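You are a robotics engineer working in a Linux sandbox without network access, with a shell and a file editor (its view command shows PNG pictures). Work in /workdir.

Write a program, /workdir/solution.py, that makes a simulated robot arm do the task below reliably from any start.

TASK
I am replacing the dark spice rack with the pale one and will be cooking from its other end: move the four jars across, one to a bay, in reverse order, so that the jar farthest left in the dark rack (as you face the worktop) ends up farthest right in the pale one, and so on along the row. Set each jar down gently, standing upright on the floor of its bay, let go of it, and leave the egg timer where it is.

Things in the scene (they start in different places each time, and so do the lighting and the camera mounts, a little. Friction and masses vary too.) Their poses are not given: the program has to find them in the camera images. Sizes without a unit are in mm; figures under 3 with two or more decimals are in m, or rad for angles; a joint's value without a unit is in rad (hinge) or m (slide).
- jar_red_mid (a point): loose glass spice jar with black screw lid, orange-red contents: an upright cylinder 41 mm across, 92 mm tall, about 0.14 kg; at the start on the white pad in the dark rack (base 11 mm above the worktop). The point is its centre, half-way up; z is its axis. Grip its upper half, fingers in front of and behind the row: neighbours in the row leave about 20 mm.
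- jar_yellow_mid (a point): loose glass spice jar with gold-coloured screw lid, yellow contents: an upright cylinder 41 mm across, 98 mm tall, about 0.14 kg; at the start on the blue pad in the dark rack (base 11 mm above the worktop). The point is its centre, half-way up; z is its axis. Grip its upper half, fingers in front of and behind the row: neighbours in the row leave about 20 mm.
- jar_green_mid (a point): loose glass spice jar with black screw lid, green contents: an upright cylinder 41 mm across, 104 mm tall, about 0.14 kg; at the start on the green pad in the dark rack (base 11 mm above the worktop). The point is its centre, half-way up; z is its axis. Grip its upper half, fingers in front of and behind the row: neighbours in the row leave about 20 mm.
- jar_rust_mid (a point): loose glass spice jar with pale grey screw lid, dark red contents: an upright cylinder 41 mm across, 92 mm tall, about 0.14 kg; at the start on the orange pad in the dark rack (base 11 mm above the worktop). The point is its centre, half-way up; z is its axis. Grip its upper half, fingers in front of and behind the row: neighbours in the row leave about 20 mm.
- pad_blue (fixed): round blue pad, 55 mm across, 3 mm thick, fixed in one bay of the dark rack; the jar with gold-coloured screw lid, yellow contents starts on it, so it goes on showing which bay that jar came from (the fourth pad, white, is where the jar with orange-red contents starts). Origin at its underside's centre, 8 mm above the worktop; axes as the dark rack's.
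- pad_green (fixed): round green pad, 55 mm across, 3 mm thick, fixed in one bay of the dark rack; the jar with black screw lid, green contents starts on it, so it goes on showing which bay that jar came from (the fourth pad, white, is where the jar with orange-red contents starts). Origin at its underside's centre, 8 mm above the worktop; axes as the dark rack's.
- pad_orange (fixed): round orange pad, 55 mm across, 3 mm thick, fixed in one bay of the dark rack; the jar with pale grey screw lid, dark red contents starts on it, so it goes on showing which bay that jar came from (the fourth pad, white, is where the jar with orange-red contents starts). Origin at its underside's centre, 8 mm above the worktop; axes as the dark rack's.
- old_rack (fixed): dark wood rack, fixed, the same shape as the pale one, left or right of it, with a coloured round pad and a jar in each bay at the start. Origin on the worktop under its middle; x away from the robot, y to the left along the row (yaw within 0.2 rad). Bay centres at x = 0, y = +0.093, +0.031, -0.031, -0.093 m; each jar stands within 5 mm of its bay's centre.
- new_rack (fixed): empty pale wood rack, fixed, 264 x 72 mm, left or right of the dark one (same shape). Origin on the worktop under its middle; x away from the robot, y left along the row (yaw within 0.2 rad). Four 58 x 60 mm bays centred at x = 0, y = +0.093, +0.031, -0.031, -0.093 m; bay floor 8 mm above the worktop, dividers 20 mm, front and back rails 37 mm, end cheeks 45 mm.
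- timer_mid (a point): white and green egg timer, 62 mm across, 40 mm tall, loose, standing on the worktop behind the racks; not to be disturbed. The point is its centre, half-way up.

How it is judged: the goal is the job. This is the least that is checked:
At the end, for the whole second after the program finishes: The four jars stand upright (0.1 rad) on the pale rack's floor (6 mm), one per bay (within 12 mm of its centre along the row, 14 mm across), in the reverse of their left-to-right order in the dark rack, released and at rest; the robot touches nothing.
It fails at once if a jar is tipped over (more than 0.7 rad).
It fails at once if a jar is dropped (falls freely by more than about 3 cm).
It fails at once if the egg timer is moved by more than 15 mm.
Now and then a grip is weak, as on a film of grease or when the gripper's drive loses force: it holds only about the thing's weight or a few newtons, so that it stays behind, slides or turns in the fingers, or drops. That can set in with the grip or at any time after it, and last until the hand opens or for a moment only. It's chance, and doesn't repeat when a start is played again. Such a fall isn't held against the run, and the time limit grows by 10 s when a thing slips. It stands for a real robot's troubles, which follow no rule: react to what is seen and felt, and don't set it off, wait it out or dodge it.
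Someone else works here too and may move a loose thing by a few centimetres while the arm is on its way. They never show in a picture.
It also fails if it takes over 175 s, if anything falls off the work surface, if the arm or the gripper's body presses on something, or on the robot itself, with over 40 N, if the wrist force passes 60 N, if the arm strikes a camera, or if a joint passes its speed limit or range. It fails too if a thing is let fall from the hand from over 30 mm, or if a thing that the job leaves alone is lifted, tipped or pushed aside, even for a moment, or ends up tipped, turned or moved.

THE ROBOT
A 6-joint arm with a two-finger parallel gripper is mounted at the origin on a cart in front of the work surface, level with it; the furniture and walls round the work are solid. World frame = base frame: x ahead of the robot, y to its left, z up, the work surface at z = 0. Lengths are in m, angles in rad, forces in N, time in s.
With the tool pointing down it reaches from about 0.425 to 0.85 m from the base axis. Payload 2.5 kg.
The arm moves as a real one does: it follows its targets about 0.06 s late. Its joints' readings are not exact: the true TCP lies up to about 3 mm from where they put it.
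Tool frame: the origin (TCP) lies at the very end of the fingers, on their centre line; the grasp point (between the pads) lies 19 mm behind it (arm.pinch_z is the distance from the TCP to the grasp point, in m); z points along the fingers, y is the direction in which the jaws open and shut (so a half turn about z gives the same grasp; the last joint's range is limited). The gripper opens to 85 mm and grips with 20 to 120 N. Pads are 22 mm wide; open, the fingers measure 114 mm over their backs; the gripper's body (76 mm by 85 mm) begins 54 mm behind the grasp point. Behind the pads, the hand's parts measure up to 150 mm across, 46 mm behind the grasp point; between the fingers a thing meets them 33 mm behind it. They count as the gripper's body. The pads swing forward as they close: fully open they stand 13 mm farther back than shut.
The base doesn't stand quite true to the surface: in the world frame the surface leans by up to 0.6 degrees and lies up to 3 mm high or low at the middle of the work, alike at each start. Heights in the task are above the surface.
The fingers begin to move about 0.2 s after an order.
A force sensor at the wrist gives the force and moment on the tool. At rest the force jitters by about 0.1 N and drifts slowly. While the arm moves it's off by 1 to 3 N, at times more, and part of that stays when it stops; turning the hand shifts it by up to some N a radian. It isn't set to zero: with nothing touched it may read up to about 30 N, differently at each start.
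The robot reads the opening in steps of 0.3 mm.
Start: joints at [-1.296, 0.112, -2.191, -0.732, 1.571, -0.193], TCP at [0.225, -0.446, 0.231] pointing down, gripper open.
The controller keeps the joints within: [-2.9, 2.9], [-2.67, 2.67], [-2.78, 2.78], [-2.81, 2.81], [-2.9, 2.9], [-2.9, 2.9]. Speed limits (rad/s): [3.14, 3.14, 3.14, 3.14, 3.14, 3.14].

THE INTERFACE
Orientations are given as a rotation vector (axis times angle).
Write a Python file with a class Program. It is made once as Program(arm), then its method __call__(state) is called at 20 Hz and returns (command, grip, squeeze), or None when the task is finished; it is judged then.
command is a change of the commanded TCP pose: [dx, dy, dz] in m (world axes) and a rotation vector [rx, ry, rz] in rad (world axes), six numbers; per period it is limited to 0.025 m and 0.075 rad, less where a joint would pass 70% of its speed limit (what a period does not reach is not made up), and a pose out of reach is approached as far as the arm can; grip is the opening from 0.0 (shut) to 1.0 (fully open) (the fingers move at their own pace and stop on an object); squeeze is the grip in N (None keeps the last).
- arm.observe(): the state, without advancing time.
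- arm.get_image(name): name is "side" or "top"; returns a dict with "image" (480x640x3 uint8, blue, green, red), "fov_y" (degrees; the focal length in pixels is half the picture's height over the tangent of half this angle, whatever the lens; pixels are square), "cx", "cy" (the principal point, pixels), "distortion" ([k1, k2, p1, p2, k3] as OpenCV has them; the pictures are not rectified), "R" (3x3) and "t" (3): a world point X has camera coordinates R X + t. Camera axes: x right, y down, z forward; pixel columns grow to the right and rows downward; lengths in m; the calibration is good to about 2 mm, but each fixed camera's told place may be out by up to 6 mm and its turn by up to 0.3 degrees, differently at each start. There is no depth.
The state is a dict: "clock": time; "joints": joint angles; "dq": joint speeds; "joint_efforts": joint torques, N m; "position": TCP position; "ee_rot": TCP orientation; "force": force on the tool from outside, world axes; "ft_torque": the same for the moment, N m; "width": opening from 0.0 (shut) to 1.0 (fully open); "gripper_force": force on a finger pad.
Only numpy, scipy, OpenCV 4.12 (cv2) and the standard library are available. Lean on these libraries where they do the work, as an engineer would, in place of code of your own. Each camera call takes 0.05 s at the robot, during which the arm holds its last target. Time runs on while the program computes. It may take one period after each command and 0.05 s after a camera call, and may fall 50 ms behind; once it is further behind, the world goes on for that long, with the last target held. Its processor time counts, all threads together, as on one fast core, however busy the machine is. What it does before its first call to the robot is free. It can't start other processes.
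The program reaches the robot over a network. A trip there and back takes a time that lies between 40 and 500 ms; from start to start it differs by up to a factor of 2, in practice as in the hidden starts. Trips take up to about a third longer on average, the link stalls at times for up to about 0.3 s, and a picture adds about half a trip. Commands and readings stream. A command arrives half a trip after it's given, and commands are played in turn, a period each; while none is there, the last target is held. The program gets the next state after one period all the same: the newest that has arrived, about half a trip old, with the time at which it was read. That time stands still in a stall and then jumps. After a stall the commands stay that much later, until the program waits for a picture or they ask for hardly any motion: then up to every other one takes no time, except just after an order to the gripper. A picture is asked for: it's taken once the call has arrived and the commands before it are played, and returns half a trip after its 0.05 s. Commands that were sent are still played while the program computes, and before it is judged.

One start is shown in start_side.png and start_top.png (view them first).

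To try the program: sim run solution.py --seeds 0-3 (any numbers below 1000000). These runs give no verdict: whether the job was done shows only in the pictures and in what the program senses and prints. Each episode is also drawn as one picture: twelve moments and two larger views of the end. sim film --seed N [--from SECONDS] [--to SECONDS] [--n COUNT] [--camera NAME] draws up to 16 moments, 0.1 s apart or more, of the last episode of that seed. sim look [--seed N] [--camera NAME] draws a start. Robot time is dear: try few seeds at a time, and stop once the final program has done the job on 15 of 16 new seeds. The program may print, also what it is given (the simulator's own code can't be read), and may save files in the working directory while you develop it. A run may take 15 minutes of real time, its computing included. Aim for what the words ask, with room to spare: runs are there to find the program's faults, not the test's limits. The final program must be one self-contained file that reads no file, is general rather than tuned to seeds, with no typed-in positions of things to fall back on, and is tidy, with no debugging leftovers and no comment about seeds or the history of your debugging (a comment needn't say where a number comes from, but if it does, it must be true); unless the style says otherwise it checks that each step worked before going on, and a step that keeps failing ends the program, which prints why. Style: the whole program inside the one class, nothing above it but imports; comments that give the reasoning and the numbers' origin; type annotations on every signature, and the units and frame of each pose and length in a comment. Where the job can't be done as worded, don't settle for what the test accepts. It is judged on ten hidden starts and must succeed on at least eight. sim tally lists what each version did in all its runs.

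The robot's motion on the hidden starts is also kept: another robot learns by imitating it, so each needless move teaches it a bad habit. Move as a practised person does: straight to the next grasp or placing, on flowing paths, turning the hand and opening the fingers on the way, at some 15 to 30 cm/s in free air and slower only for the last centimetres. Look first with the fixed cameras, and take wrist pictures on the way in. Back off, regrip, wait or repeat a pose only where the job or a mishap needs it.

View /workdir/start_side.png

View /workdir/start_top.png

```bash
cd /workdir; ls -la; sim --help; sim run --help; sim look --help; sim film --help; python3 -V; nproc
```

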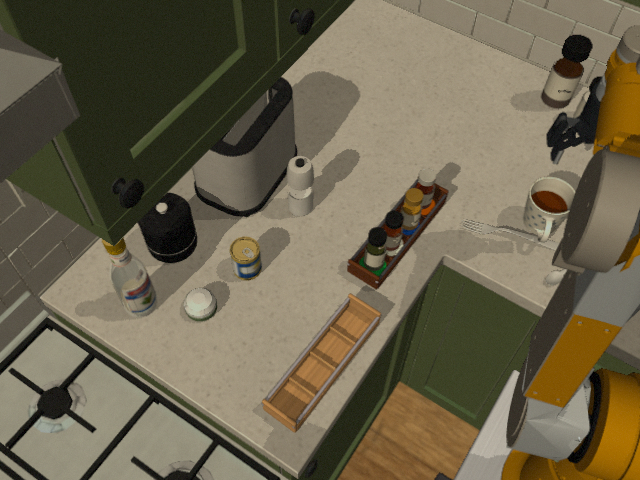

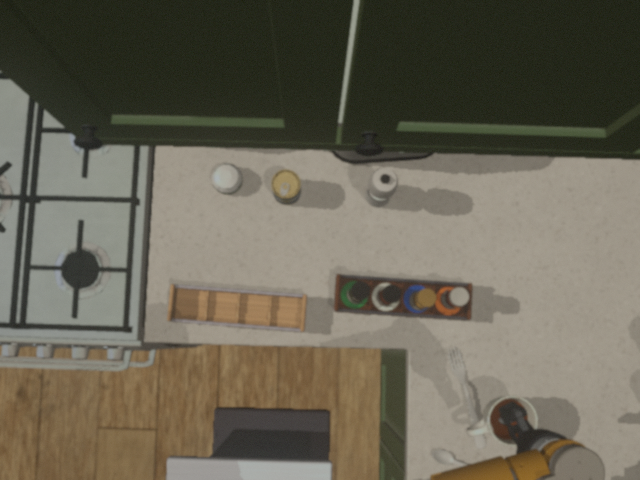

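```text
total 924
drwxr-xr-x  3 agent agent   4096 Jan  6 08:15 .
drwxr-xr-x 23 root  root    4096 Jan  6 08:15 ..
drwxr-xr-x  2 agent agent   4096 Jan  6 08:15 pics
-rw-r--r--  1 agent agent 521267 Jan  1  1970 start_side.png
-rw-r--r--  1 agent agent 405597 Jan  1  1970 start_top.png
usage: sim [-h] {run,look,film,tally} ...

positional arguments:
  {run,look,film,tally}

options:
  -h, --help            show this help message and exit
usage: sim run [-h] [--seeds SEEDS] [--film] program

positional arguments:
  program

options:
  -h, --help     show this help message and exit
  --seeds SEEDS
  --film
usage: sim look [-h] [--seed SEED] [--camera CAMERA]

options:
  -h, --help       show this help message and exit
  --seed SEED
  --camera CAMERA
usage: sim film [-h] [--seed SEED] [--from START] [--to STOP] [--n N]
                [--camera CAMERA]

options:
  -h, --help       show this help message and exit
  --seed SEED
  --from START
  --to STOP
  --n N
  --camera CAMERA
Python 3.13.15
4
```

```bash
cd /workdir; mkdir -p data; cat > grab.py <<'E'
import numpy as np, pickle, time, os
class Program:
    def __init__(self, arm):
        self.arm=arm
        s=arm.observe()
        d={'s':s}
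        for n in ('top','side'):
            d[n]=arm.get_image(n)
        d['top2']=arm.get_image('top')
        d['side2']=arm.get_image('side')
        print([a for a in dir(arm) if not a.startswith('_')], arm.pinch_z)
        print(s, arm.observe()['clock'])
        for n in ('top','side'):
            print({k:v for k,v in d[n].items() if k!='image'})
        k=len(os.listdir('/workdir/data'))
        pickle.dump(d,open('/workdir/data/g%03d.pkl'%k,'wb'))
    def __call__(self,s): return None
E
time sim run grab.py --seeds 0-1; ls data pics; sim tally
```

```bash
cd /workdir; time sim look --seed 2; ls pics
```

```text
seed 0: ran (3.3 s)
  peaks (forces smoothed over 0.04 s; joint_speed as a share of its limit): {'wrist_N': 0.03, 'joint_speed': 0.0}
  printed:
    ['PlanningError', 'get_image', 'observe', 'pinch_z'] 0.0187
    {'clock': 0.0, 'joints': array([-1.29554559,  0.11152184, -2.19106813, -0.72713808,  1.57080507,
           -0.19251825]), 'dq': array([ 0.00095427, -0.00062119, -0.00099668, -0.00065523, -0.00164683,
           -0.00012367]), 'joint_efforts': array([ 1.74561823e-01, -3.06120206e+01,  2.23114287e+01, -5.90471020e+00,
           -1.10217281e-02,  2.52268158e-02]), 'position': array([ 0.22514583, -0.44523137,  0.23022916]), 'ee_rot': array([-2.67310121,  1.64446467,  0.00536575]), 'force': array([  3.35647408,   6.20217886, -10.37276763]), 'ft_torque': array([ 0.19278059, -0.01909419,  0.05239425]), 'gripper_force': 0.0, 'width': 1.0002927400468384} 1.8417
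    {'fov_y': 37.52198449966792, 'cx': 313.88780862146217, 'cy': 241.3060798656344, 'distortion': array([-0.07289445,  0.        ,  0.        ,  0.        ,  0.        ]), 'R': array([[ 0.00264644, -0.99995917,  0.0086406 ],
           [-0.99205052, -0.00371241, -0.12578547],
           [ 0.12581241, -0.00823903, -0.99201984]]), 't': array([-0.10637658,  0.58009105,  1.31052647])}
    {'fov_y': 38.4658226818937, 'cx': 319.7250750039829, 'cy': 250.60813829345918, 'distortion': array([0.07119476, 0.        , 0.        , 0.        , 0.        ]), 'R': array([[-0.85392908, -0.52037169, -0.00429216],
           [-0.43372898,  0.71625766, -0.54667553],
           [ 0.28754876, -0.4649605 , -0.83733353]]), 't': array([0.40514593, 0.37382133, 1.15968253])}
seed 1: ran (3.58 s)
  peaks (forces smoothed over 0.04 s; joint_speed as a share of its limit): {'wrist_N': 0.03, 'joint_speed': 0.0}
  printed:
    ['PlanningError', 'get_image', 'observe', 'pinch_z'] 0.0187
    {'clock': 0.0, 'joints': array([-1.29553711,  0.11152962, -2.19107997, -0.72714653,  1.57080746,
           -0.19249579]), 'dq': array([-3.45196686e-04,  2.94846523e-04, -7.19523932e-04,  4.86430223e-05,
            1.96918643e-03,  1.51596084e-03]), 'joint_efforts': array([  0.18823799, -30.69472032,  22.34264247,  -5.89534437,
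             0.05866897,   0.05872968]), 'position': array([ 0.22514911, -0.44522562,  0.23022193]), 'ee_rot': array([-2.67308181,  1.64447847,  0.00537616]), 'force': array([ 0.85482452, -6.09022625, -2.67954776]), 'ft_torque': array([0.02614796, 0.01241208, 0.00140258]), 'gripper_force': 0.0, 'width': 1.0002927400468384} 2.1
    {'fov_y': 37.52198449966792, 'cx': 313.88780862146217, 'cy': 241.3060798656344, 'distortion': array([-0.07289445,  0.        ,  0.        ,  0.        ,  0.        ]), 'R': array([[-0.01922498, -0.99975077,  0.01134917],
           [-0.99466443,  0.01797398, -0.10158551],
           [ 0.1013562 , -0.01324159, -0.99476207]]), 't': array([-0.11176393,  0.54946388,  1.31936709])}
    {'fov_y': 38.4658226818937, 'cx': 319.7250750039829, 'cy': 250.60813829345918, 'distortion': array([0.07119476, 0.        , 0.        , 0.        , 0.        ]), 'R': array([[-8.67246860e-01, -4.97878349e-01, -1.85196889e-04],
           [-4.19951198e-01,  7.31706426e-01, -5.36886113e-01],
           [ 2.67439481e-01, -4.65535022e-01, -8.43654709e-01]]), 't': array([0.40960144, 0.36849766, 1.18815535])}
2 run
data:
g000.pkl
g001.pkl

pics:
version 1, grab.py: 2 runs, on seeds 0-1; peak wrist force 0 N, highest fall 0 mm, largest shift of a thing to be left alone 0 mm
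The program as it stands hasn't run.

real	0m9.081s
user	0m0.039s
sys	0m0.004s
```

```text
picture: /workdir/pics/look_1.png
look_1.png

real	0m3.121s
user	0m0.031s
sys	0m0.010s
```

View /workdir/pics/look_1.png

```bash
cd /workdir; sed -i '/print/d; /for n in (.top.,.side.):$/{x;s/^/x/;/xx/{x;d};x}' grab.py; cat grab.py; sim run grab.py --seeds 2-11 | tail -3; cat > mont.py <<'E'
import pickle,glob,cv2,numpy as np
D=[pickle.load(open(f,'rb')) for f in sorted(glob.glob('data/g*.pkl'))]
for n in ('top','side'):
    ims=[d[n]['image'] for d in D[:12]]
    cv2.imwrite(f'pics/m_{n}.png',np.vstack([np.hstack(ims[i:i+3]) for i in range(0,12,3)]))
for d in D: print(d['top']['R'].T@-d['top']['t'], d['side']['R'].T@-d['side']['t'])
E
python3 mont.py
```

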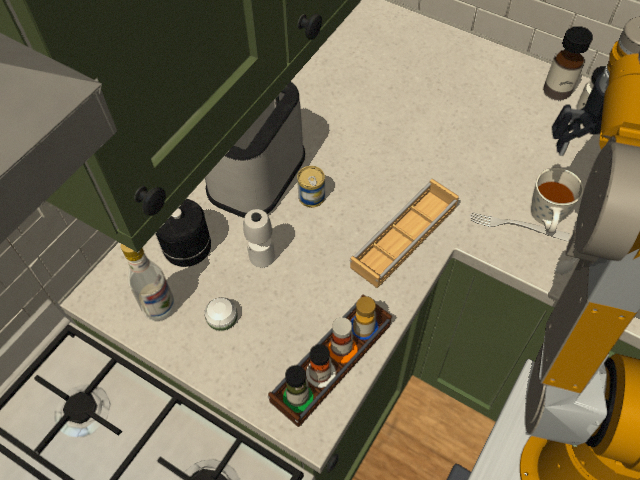

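```text
import numpy as np, pickle, time, os
class Program:
    def __init__(self, arm):
        self.arm=arm
        s=arm.observe()
        d={'s':s}
        for n in ('top','side'):
            d[n]=arm.get_image(n)
        d['top2']=arm.get_image('top')
        d['side2']=arm.get_image('side')
        k=len(os.listdir('/workdir/data'))
        pickle.dump(d,open('/workdir/data/g%03d.pkl'%k,'wb'))
    def __call__(self,s): return None
seed 11: ran (3.58 s)
  peaks (forces smoothed over 0.04 s; joint_speed as a share of its limit): {'wrist_N': 0.03, 'joint_speed': 0.0}
10 run
[ 0.41088066 -0.09342123  1.37395444] [0.17463776 0.48228065 1.17713899]
[ 0.41065749 -0.1041416   1.36954233] [0.19221694 0.48742751 1.20030998]
[ 0.39692552 -0.11147271  1.39845919] [0.19729667 0.48234208 1.19543168]
[ 0.41217651 -0.11193285  1.39338112] [0.17424973 0.47986327 1.19214161]
[ 0.41284802 -0.10595762  1.36615245] [0.18123399 0.48870164 1.20086208]
[ 0.3872631  -0.10557218  1.3961553 ] [0.20317467 0.47713921 1.18626026]
[ 0.39504303 -0.1242894   1.39717983] [0.17748236 0.47738242 1.20139225]
[ 0.4119779  -0.09523814  1.366204  ] [0.17643823 0.46322684 1.17152402]
[ 0.38486484 -0.11038047  1.39343322] [0.19341201 0.46259251 1.18419484]
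[ 0.38613586 -0.09917355  1.38796827] [0.20313435 0.49049507 1.19408543]
[ 0.39987439 -0.1092701   1.39994119] [0.18924665 0.5025301  1.17685374]
[ 0.38818495 -0.107242    1.36749091] [0.17990158 0.47962408 1.18220379]
```

View /workdir/pics/m_top.png

View /workdir/pics/m_side.png

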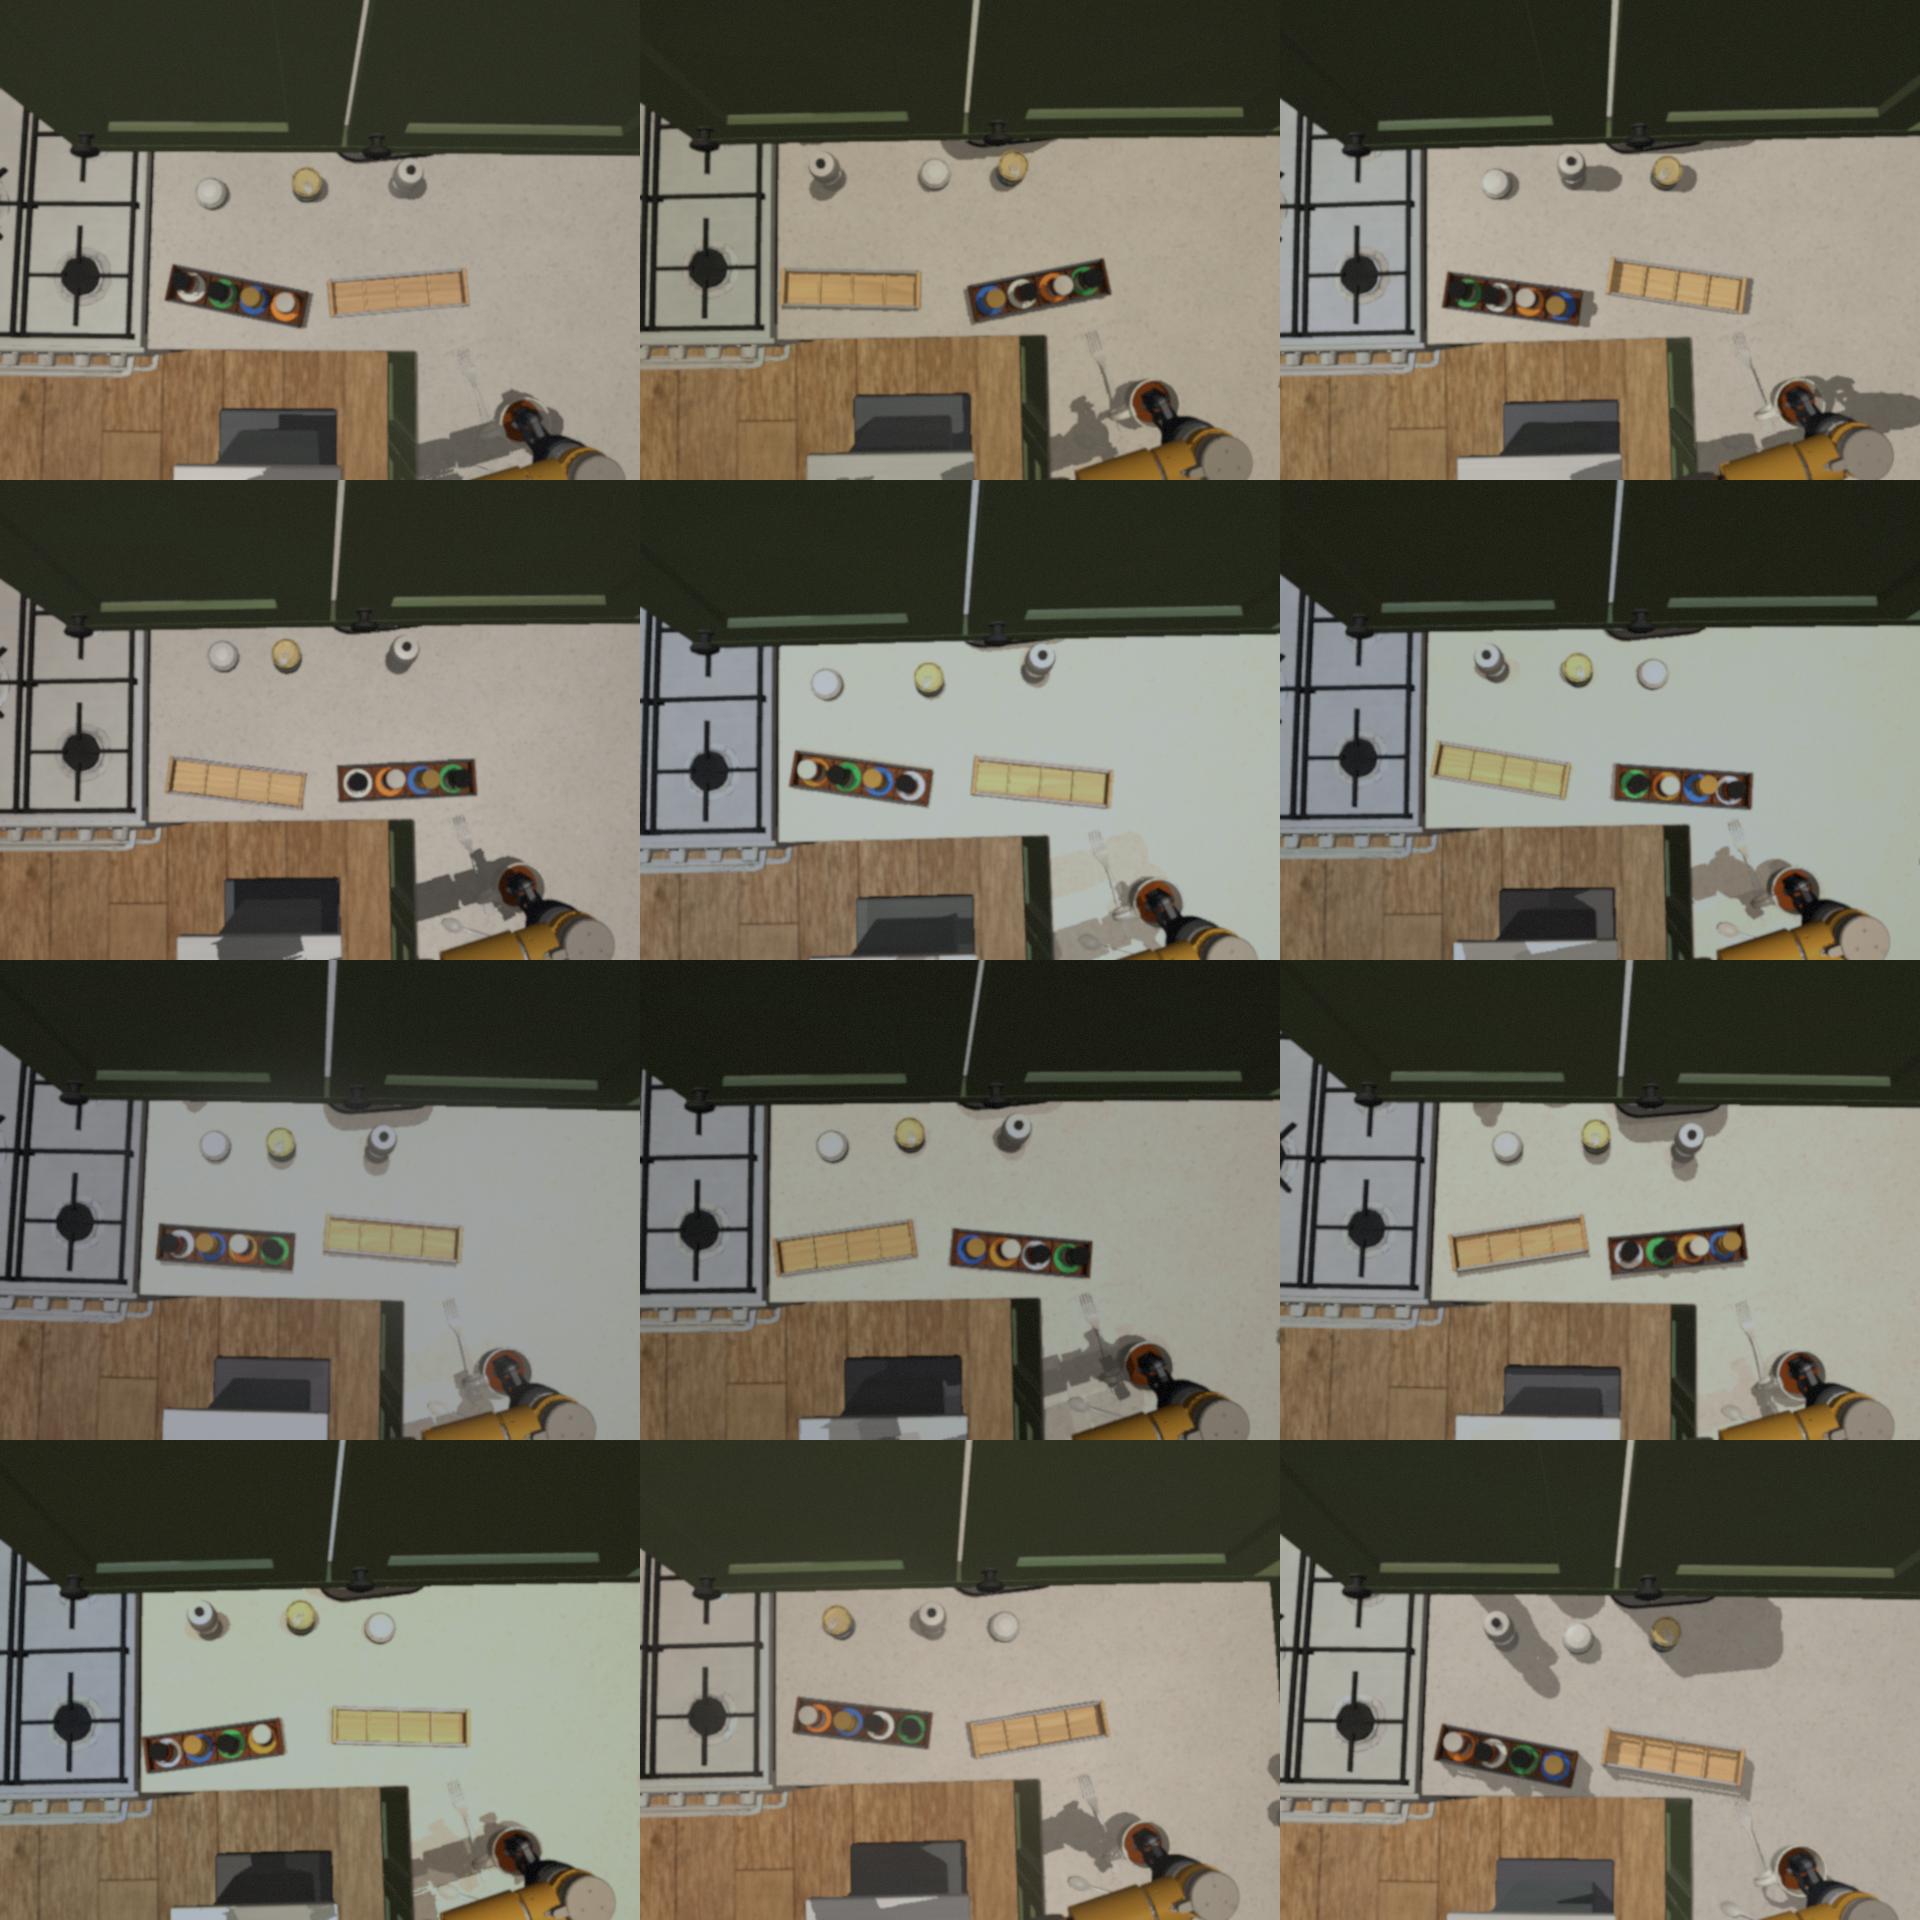

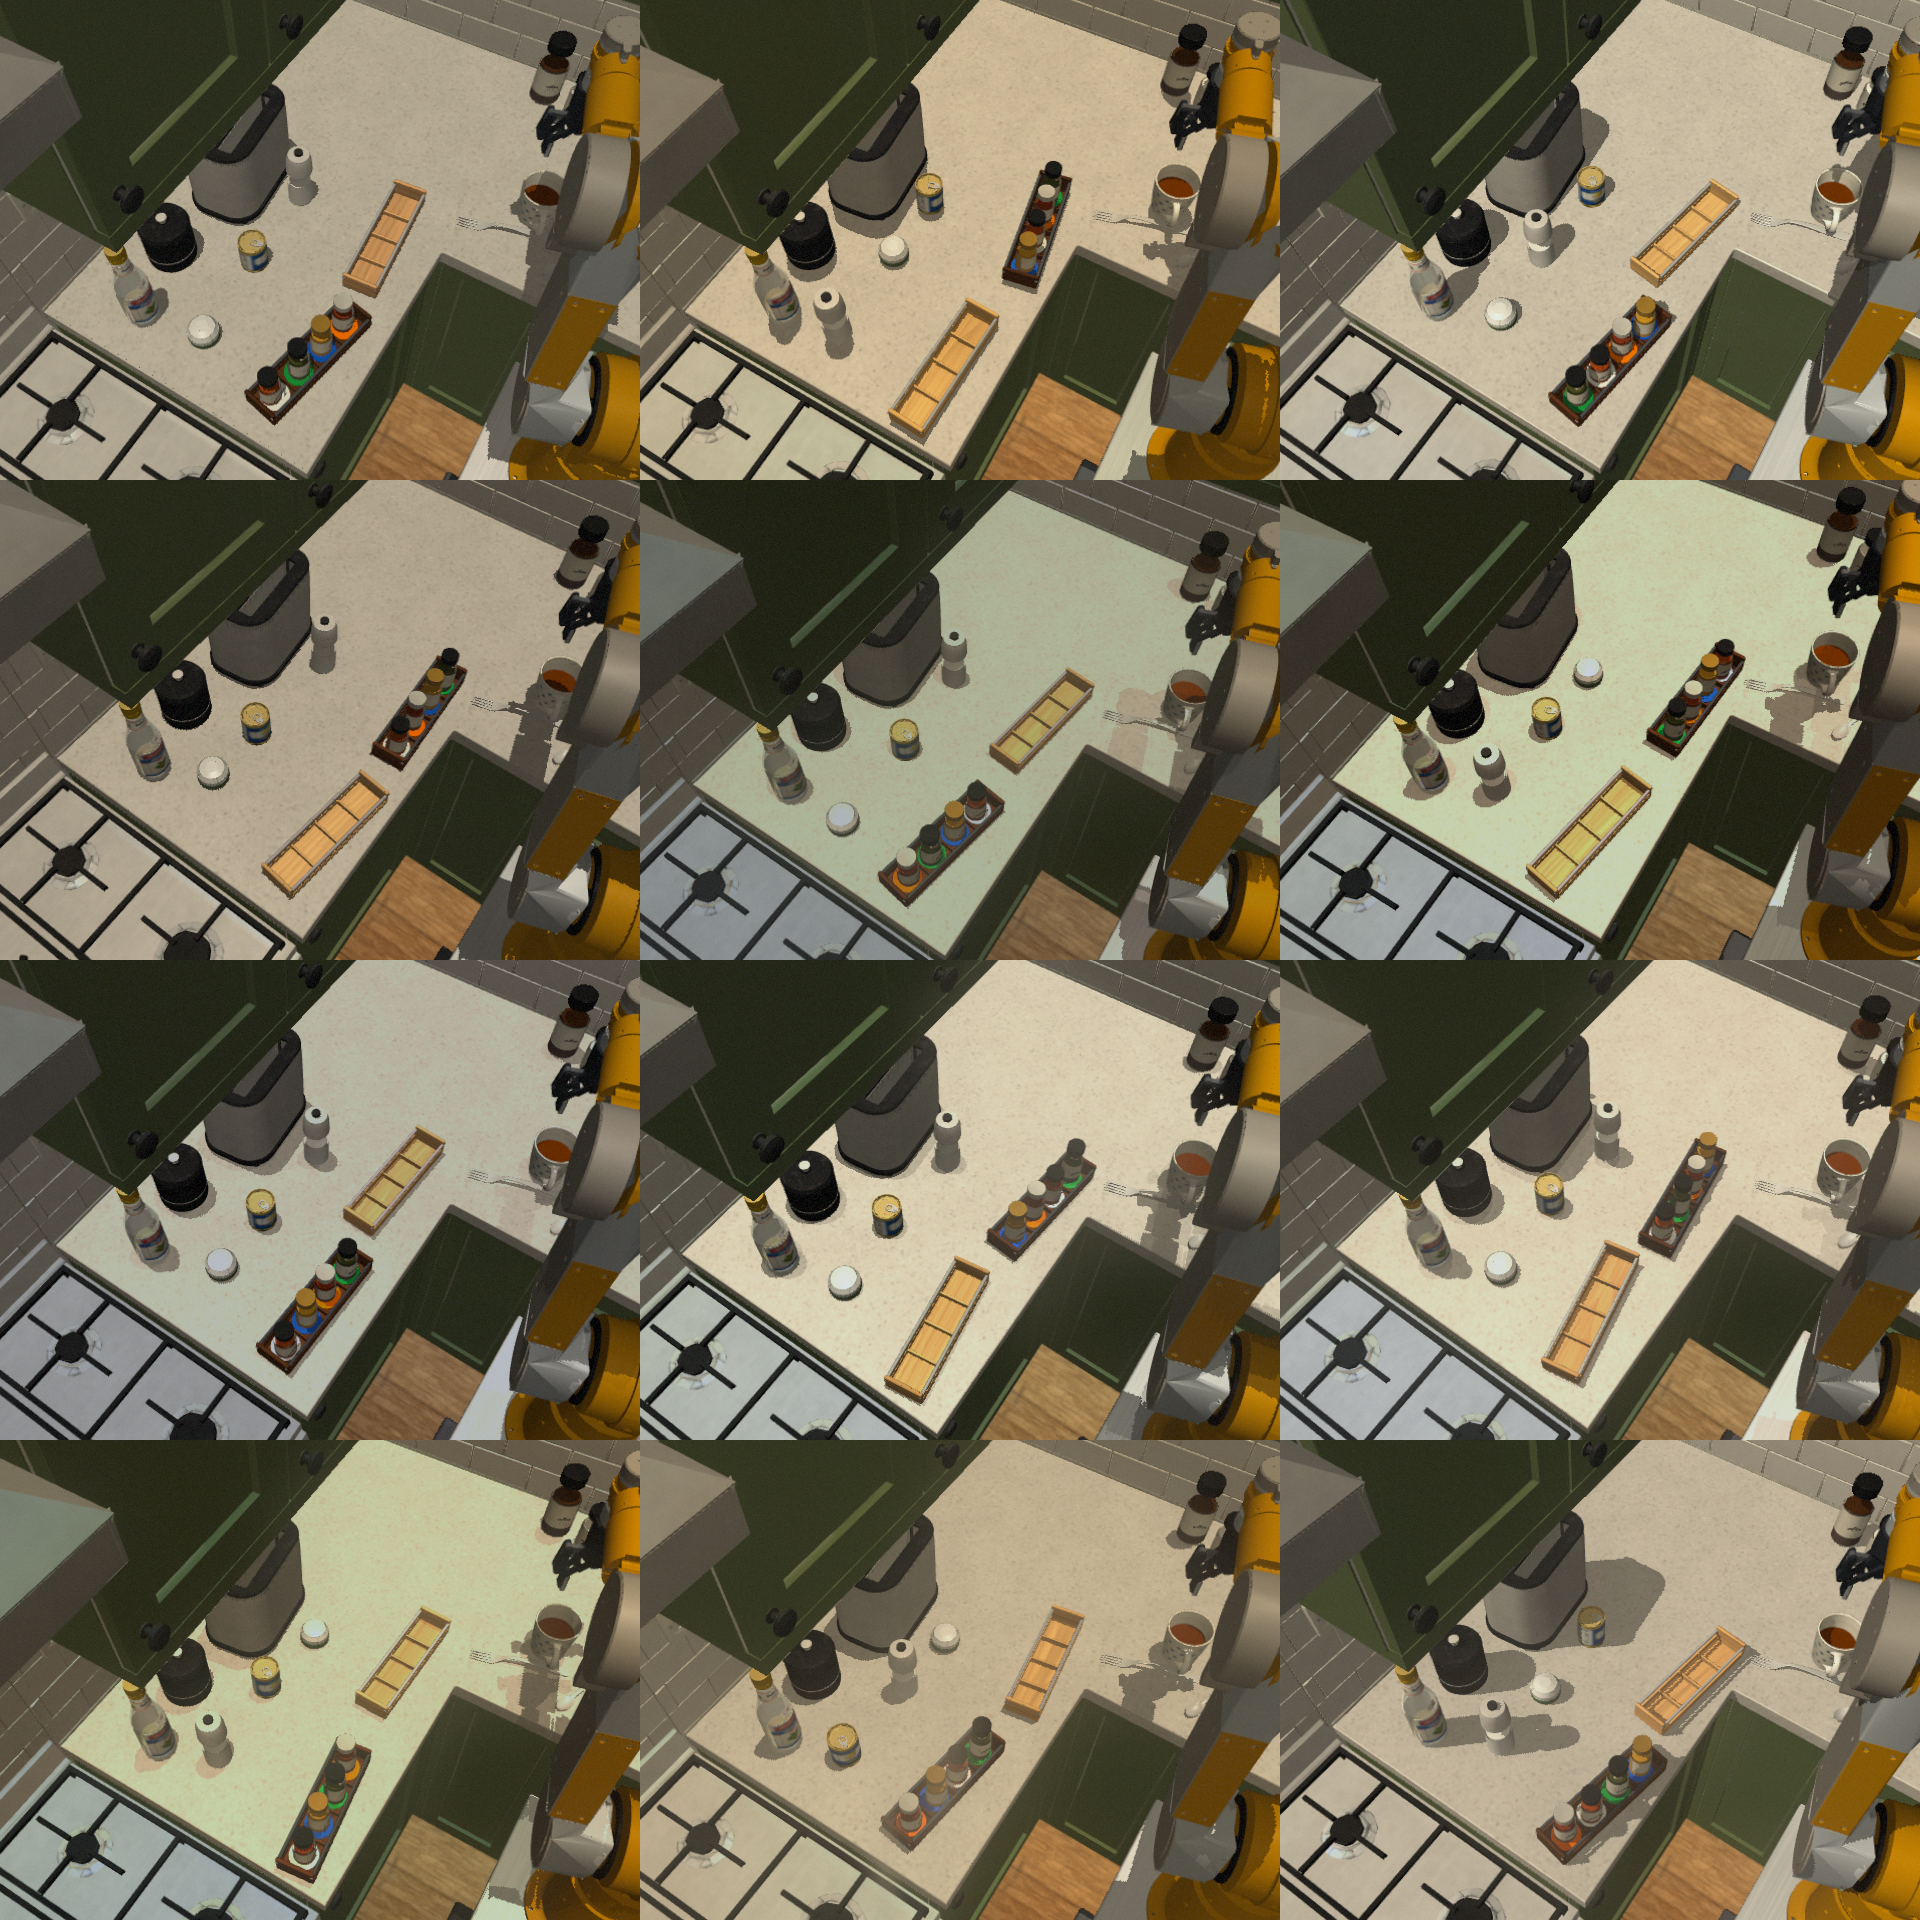

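```bash
cd /workdir; cat > zoom.py <<'E'
import pickle,glob,cv2,numpy as np
D=[pickle.load(open(f,'rb')) for f in sorted(glob.glob('data/g*.pkl'))]
cv2.imwrite('pics/z_top.png',np.vstack([cv2.resize(D[i]['top']['image'][240:340,130:490],None,fx=5,fy=5,interpolation=cv2.INTER_CUBIC) for i in (0,1,6,10)]))
cv2.imwrite('pics/z_side.png',np.hstack([cv2.resize(D[i]['side']['image'][150:440,235:445],None,fx=4.5,fy=4.5,interpolation=cv2.INTER_CUBIC) for i in (0,1)]))
E
python3 zoom.py
```

View /workdir/pics/z_top.png

View /workdir/pics/z_side.png

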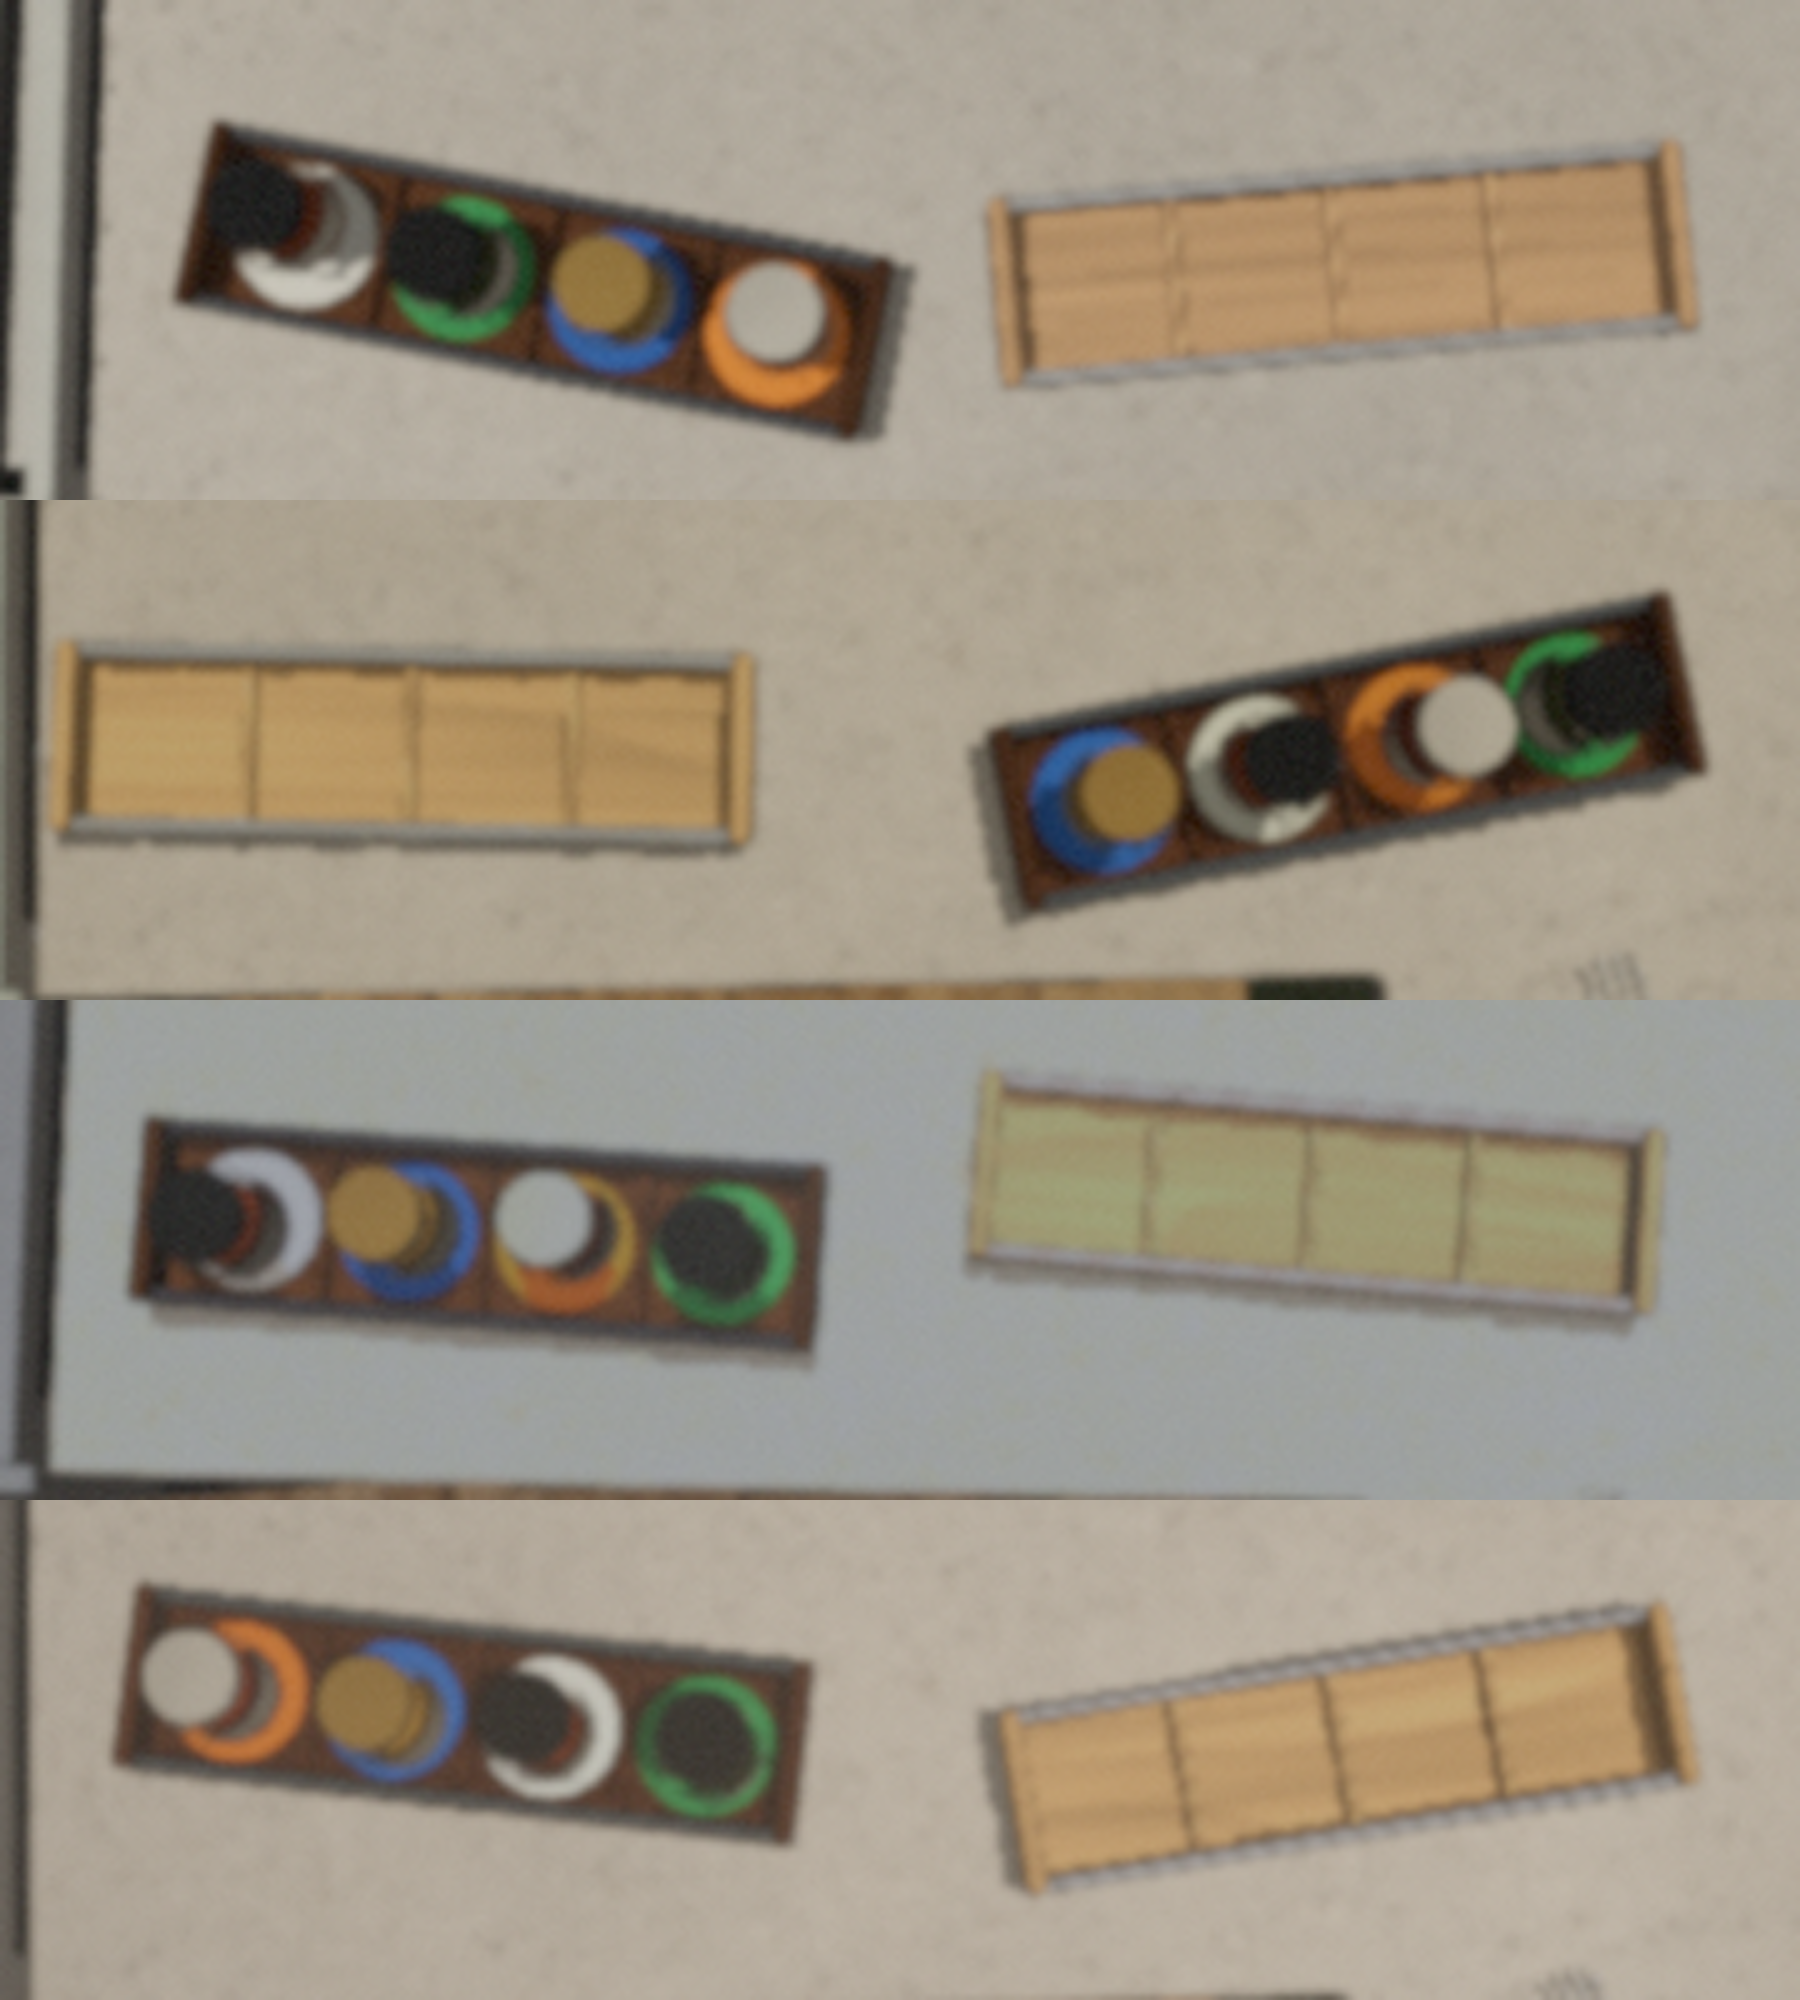

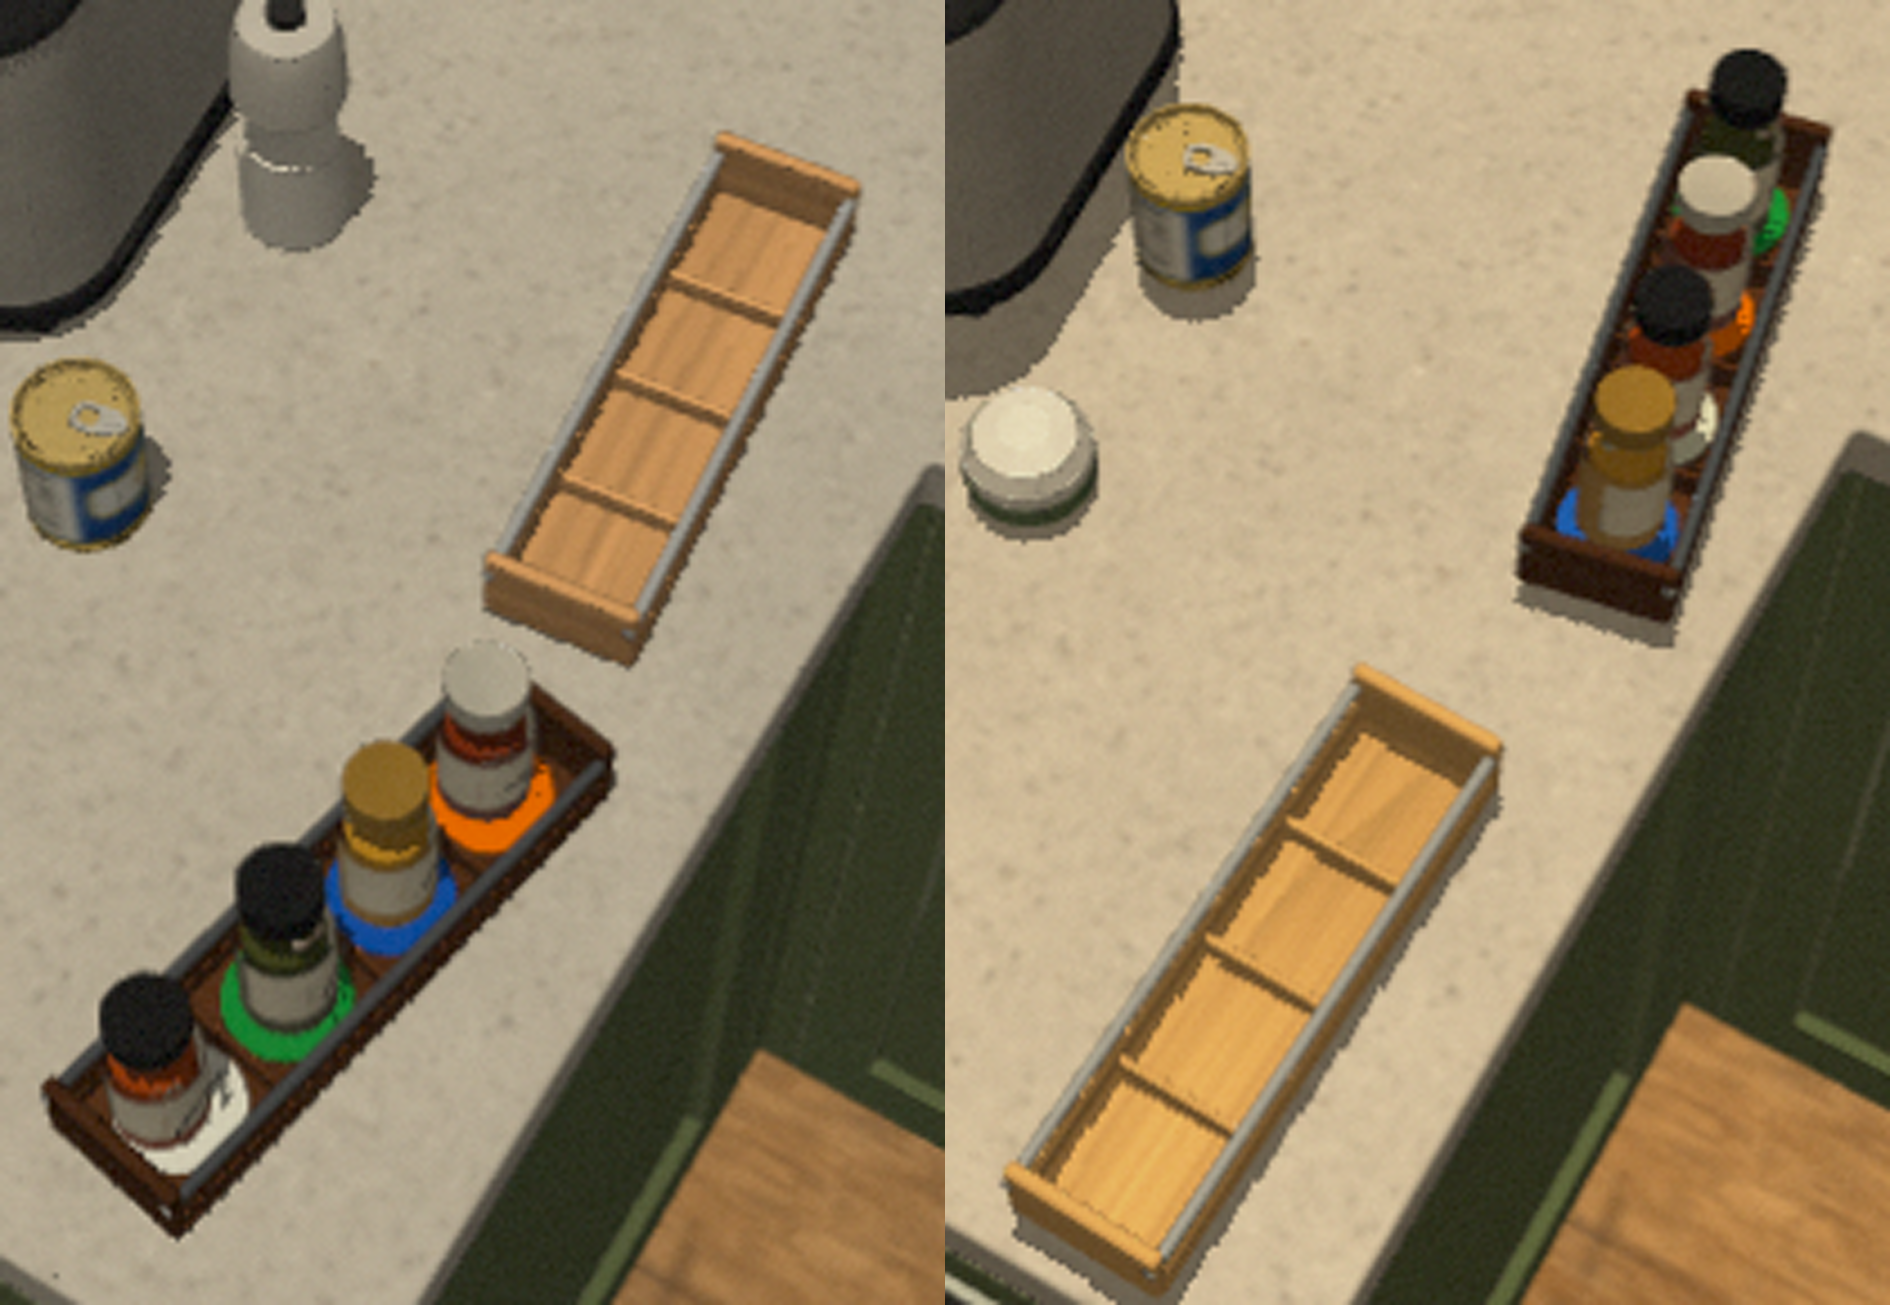

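```bash
cd /workdir; cat > common.py <<'E'
import pickle,glob,cv2,numpy as np
D=[pickle.load(open(f,'rb')) for f in sorted(glob.glob('data/g*.pkl'))]
def K(c):
    f=240/np.tan(np.radians(c['fov_y'])/2); return np.array([[f,0,c['cx']],[0,f,c['cy']],[0,0,1]])
def proj(c,X):
    X=np.asarray(X,float); P=X@c['R'].T+c['t']; u=P[...,:2]/P[...,2:]
    u=u*(1+c['distortion'][0]*(u**2).sum(-1,keepdims=True)); k=K(c)
    return u*k[0,0]+k[:2,2]
def ray(c,uv):
    n=cv2.undistortPoints(np.array(uv,float).reshape(-1,1,2),K(c),c['distortion']).reshape(-1,2)
    return -c['R'].T@c['t'], np.c_[n,np.ones(len(n))]@c['R']
def tri(cs,uvs):
    A=0;b=0
    for c,uv in zip(cs,uvs):
        o,d=ray(c,uv);d=d[0]/np.linalg.norm(d[0]);M=np.eye(3)-np.outer(d,d);A=A+M;b=b+M@o
    return np.linalg.solve(A,b)
def rect(c,z,xr=(0.8,0.3),yr=(0.4,-0.45),s=0.001):
    x=np.arange(xr[0],xr[1],-s);y=np.arange(yr[0],yr[1],-s)
    X,Y=np.meshgrid(x,y,indexing='ij');uv=proj(c,np.stack([X,Y,0*X+z],-1)).astype('f4')
    return cv2.remap(c['image'],uv[...,0],uv[...,1],cv2.INTER_CUBIC)
E
cat > t1.py <<'E'
from common import *
d=D[0]
print('knob',tri([d['top'],d['side']],[(85,147),(128,198)]),tri([d['top'],d['side']],[(376,148),(291,27)]))
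print('mill',tri([d['top'],d['side']],[(411,172),(298,153)]),'timer',tri([d['top'],d['side']],[(211,192),(203,326)]))
print('corner',tri([d['top'],d['side']],[(416,351),(443,254)]),tri([d['top'],d['side']],[(148,349),(305,473)]))
for n in('top','side'):
  out=[]
  for d in D:
    r=rect(d[n],0,(0.44,0.34),(-0.2,-0.34),0.0005).astype('f4').mean(2)
    g=cv2.GaussianBlur(r,(0,0),1.5)
    gx=-np.diff(g[:,:110].mean(1)); gy=np.diff(g[130:].mean(0))
    out.append((440-0.5*np.argmax(gx),-200-0.5*np.argmax(gy)))
  out=np.array(out);print(n,out.T,out.mean(0),out.std(0))
cv2.imwrite('pics/r.png',np.vstack([np.hstack([rect(D[i][n],0) for n in('top','side')]) for i in (0,1)]))
E
python3 t1.py
```

View /workdir/pics/r.png

```text
knob [0.63003681 0.17906438 0.53300672] [ 0.63091317 -0.17755997  0.53004961]
mill [ 0.69597937 -0.27954698  0.12459833] timer [0.67710977 0.09568439 0.01345209]
corner [ 0.36787686 -0.30752481 -0.02294633] [ 0.37257472  0.21833577 -0.01843392]
top [[ 374.5  367.   376.   371.   365.   370.   372.   373.5  378.   369.5
   371.5  364. ]
 [-304.  -296.5 -302.5 -311.  -301.  -303.  -307.5 -304.5 -302.  -306.
  -302.  -305. ]] [ 371.   -303.75] [4.0620192  3.44298804]
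side [[ 366.5  370.   378.5  372.5  370.   371.   373.5  371.5  371.   369.
   370.   380.5]
 [-297.  -309.  -295.  -310.5 -303.5 -305.  -302.5 -303.  -293.5 -317.
  -296.  -306.5]] [ 372.         -303.20833333] [3.76939429 6.73132705]
```

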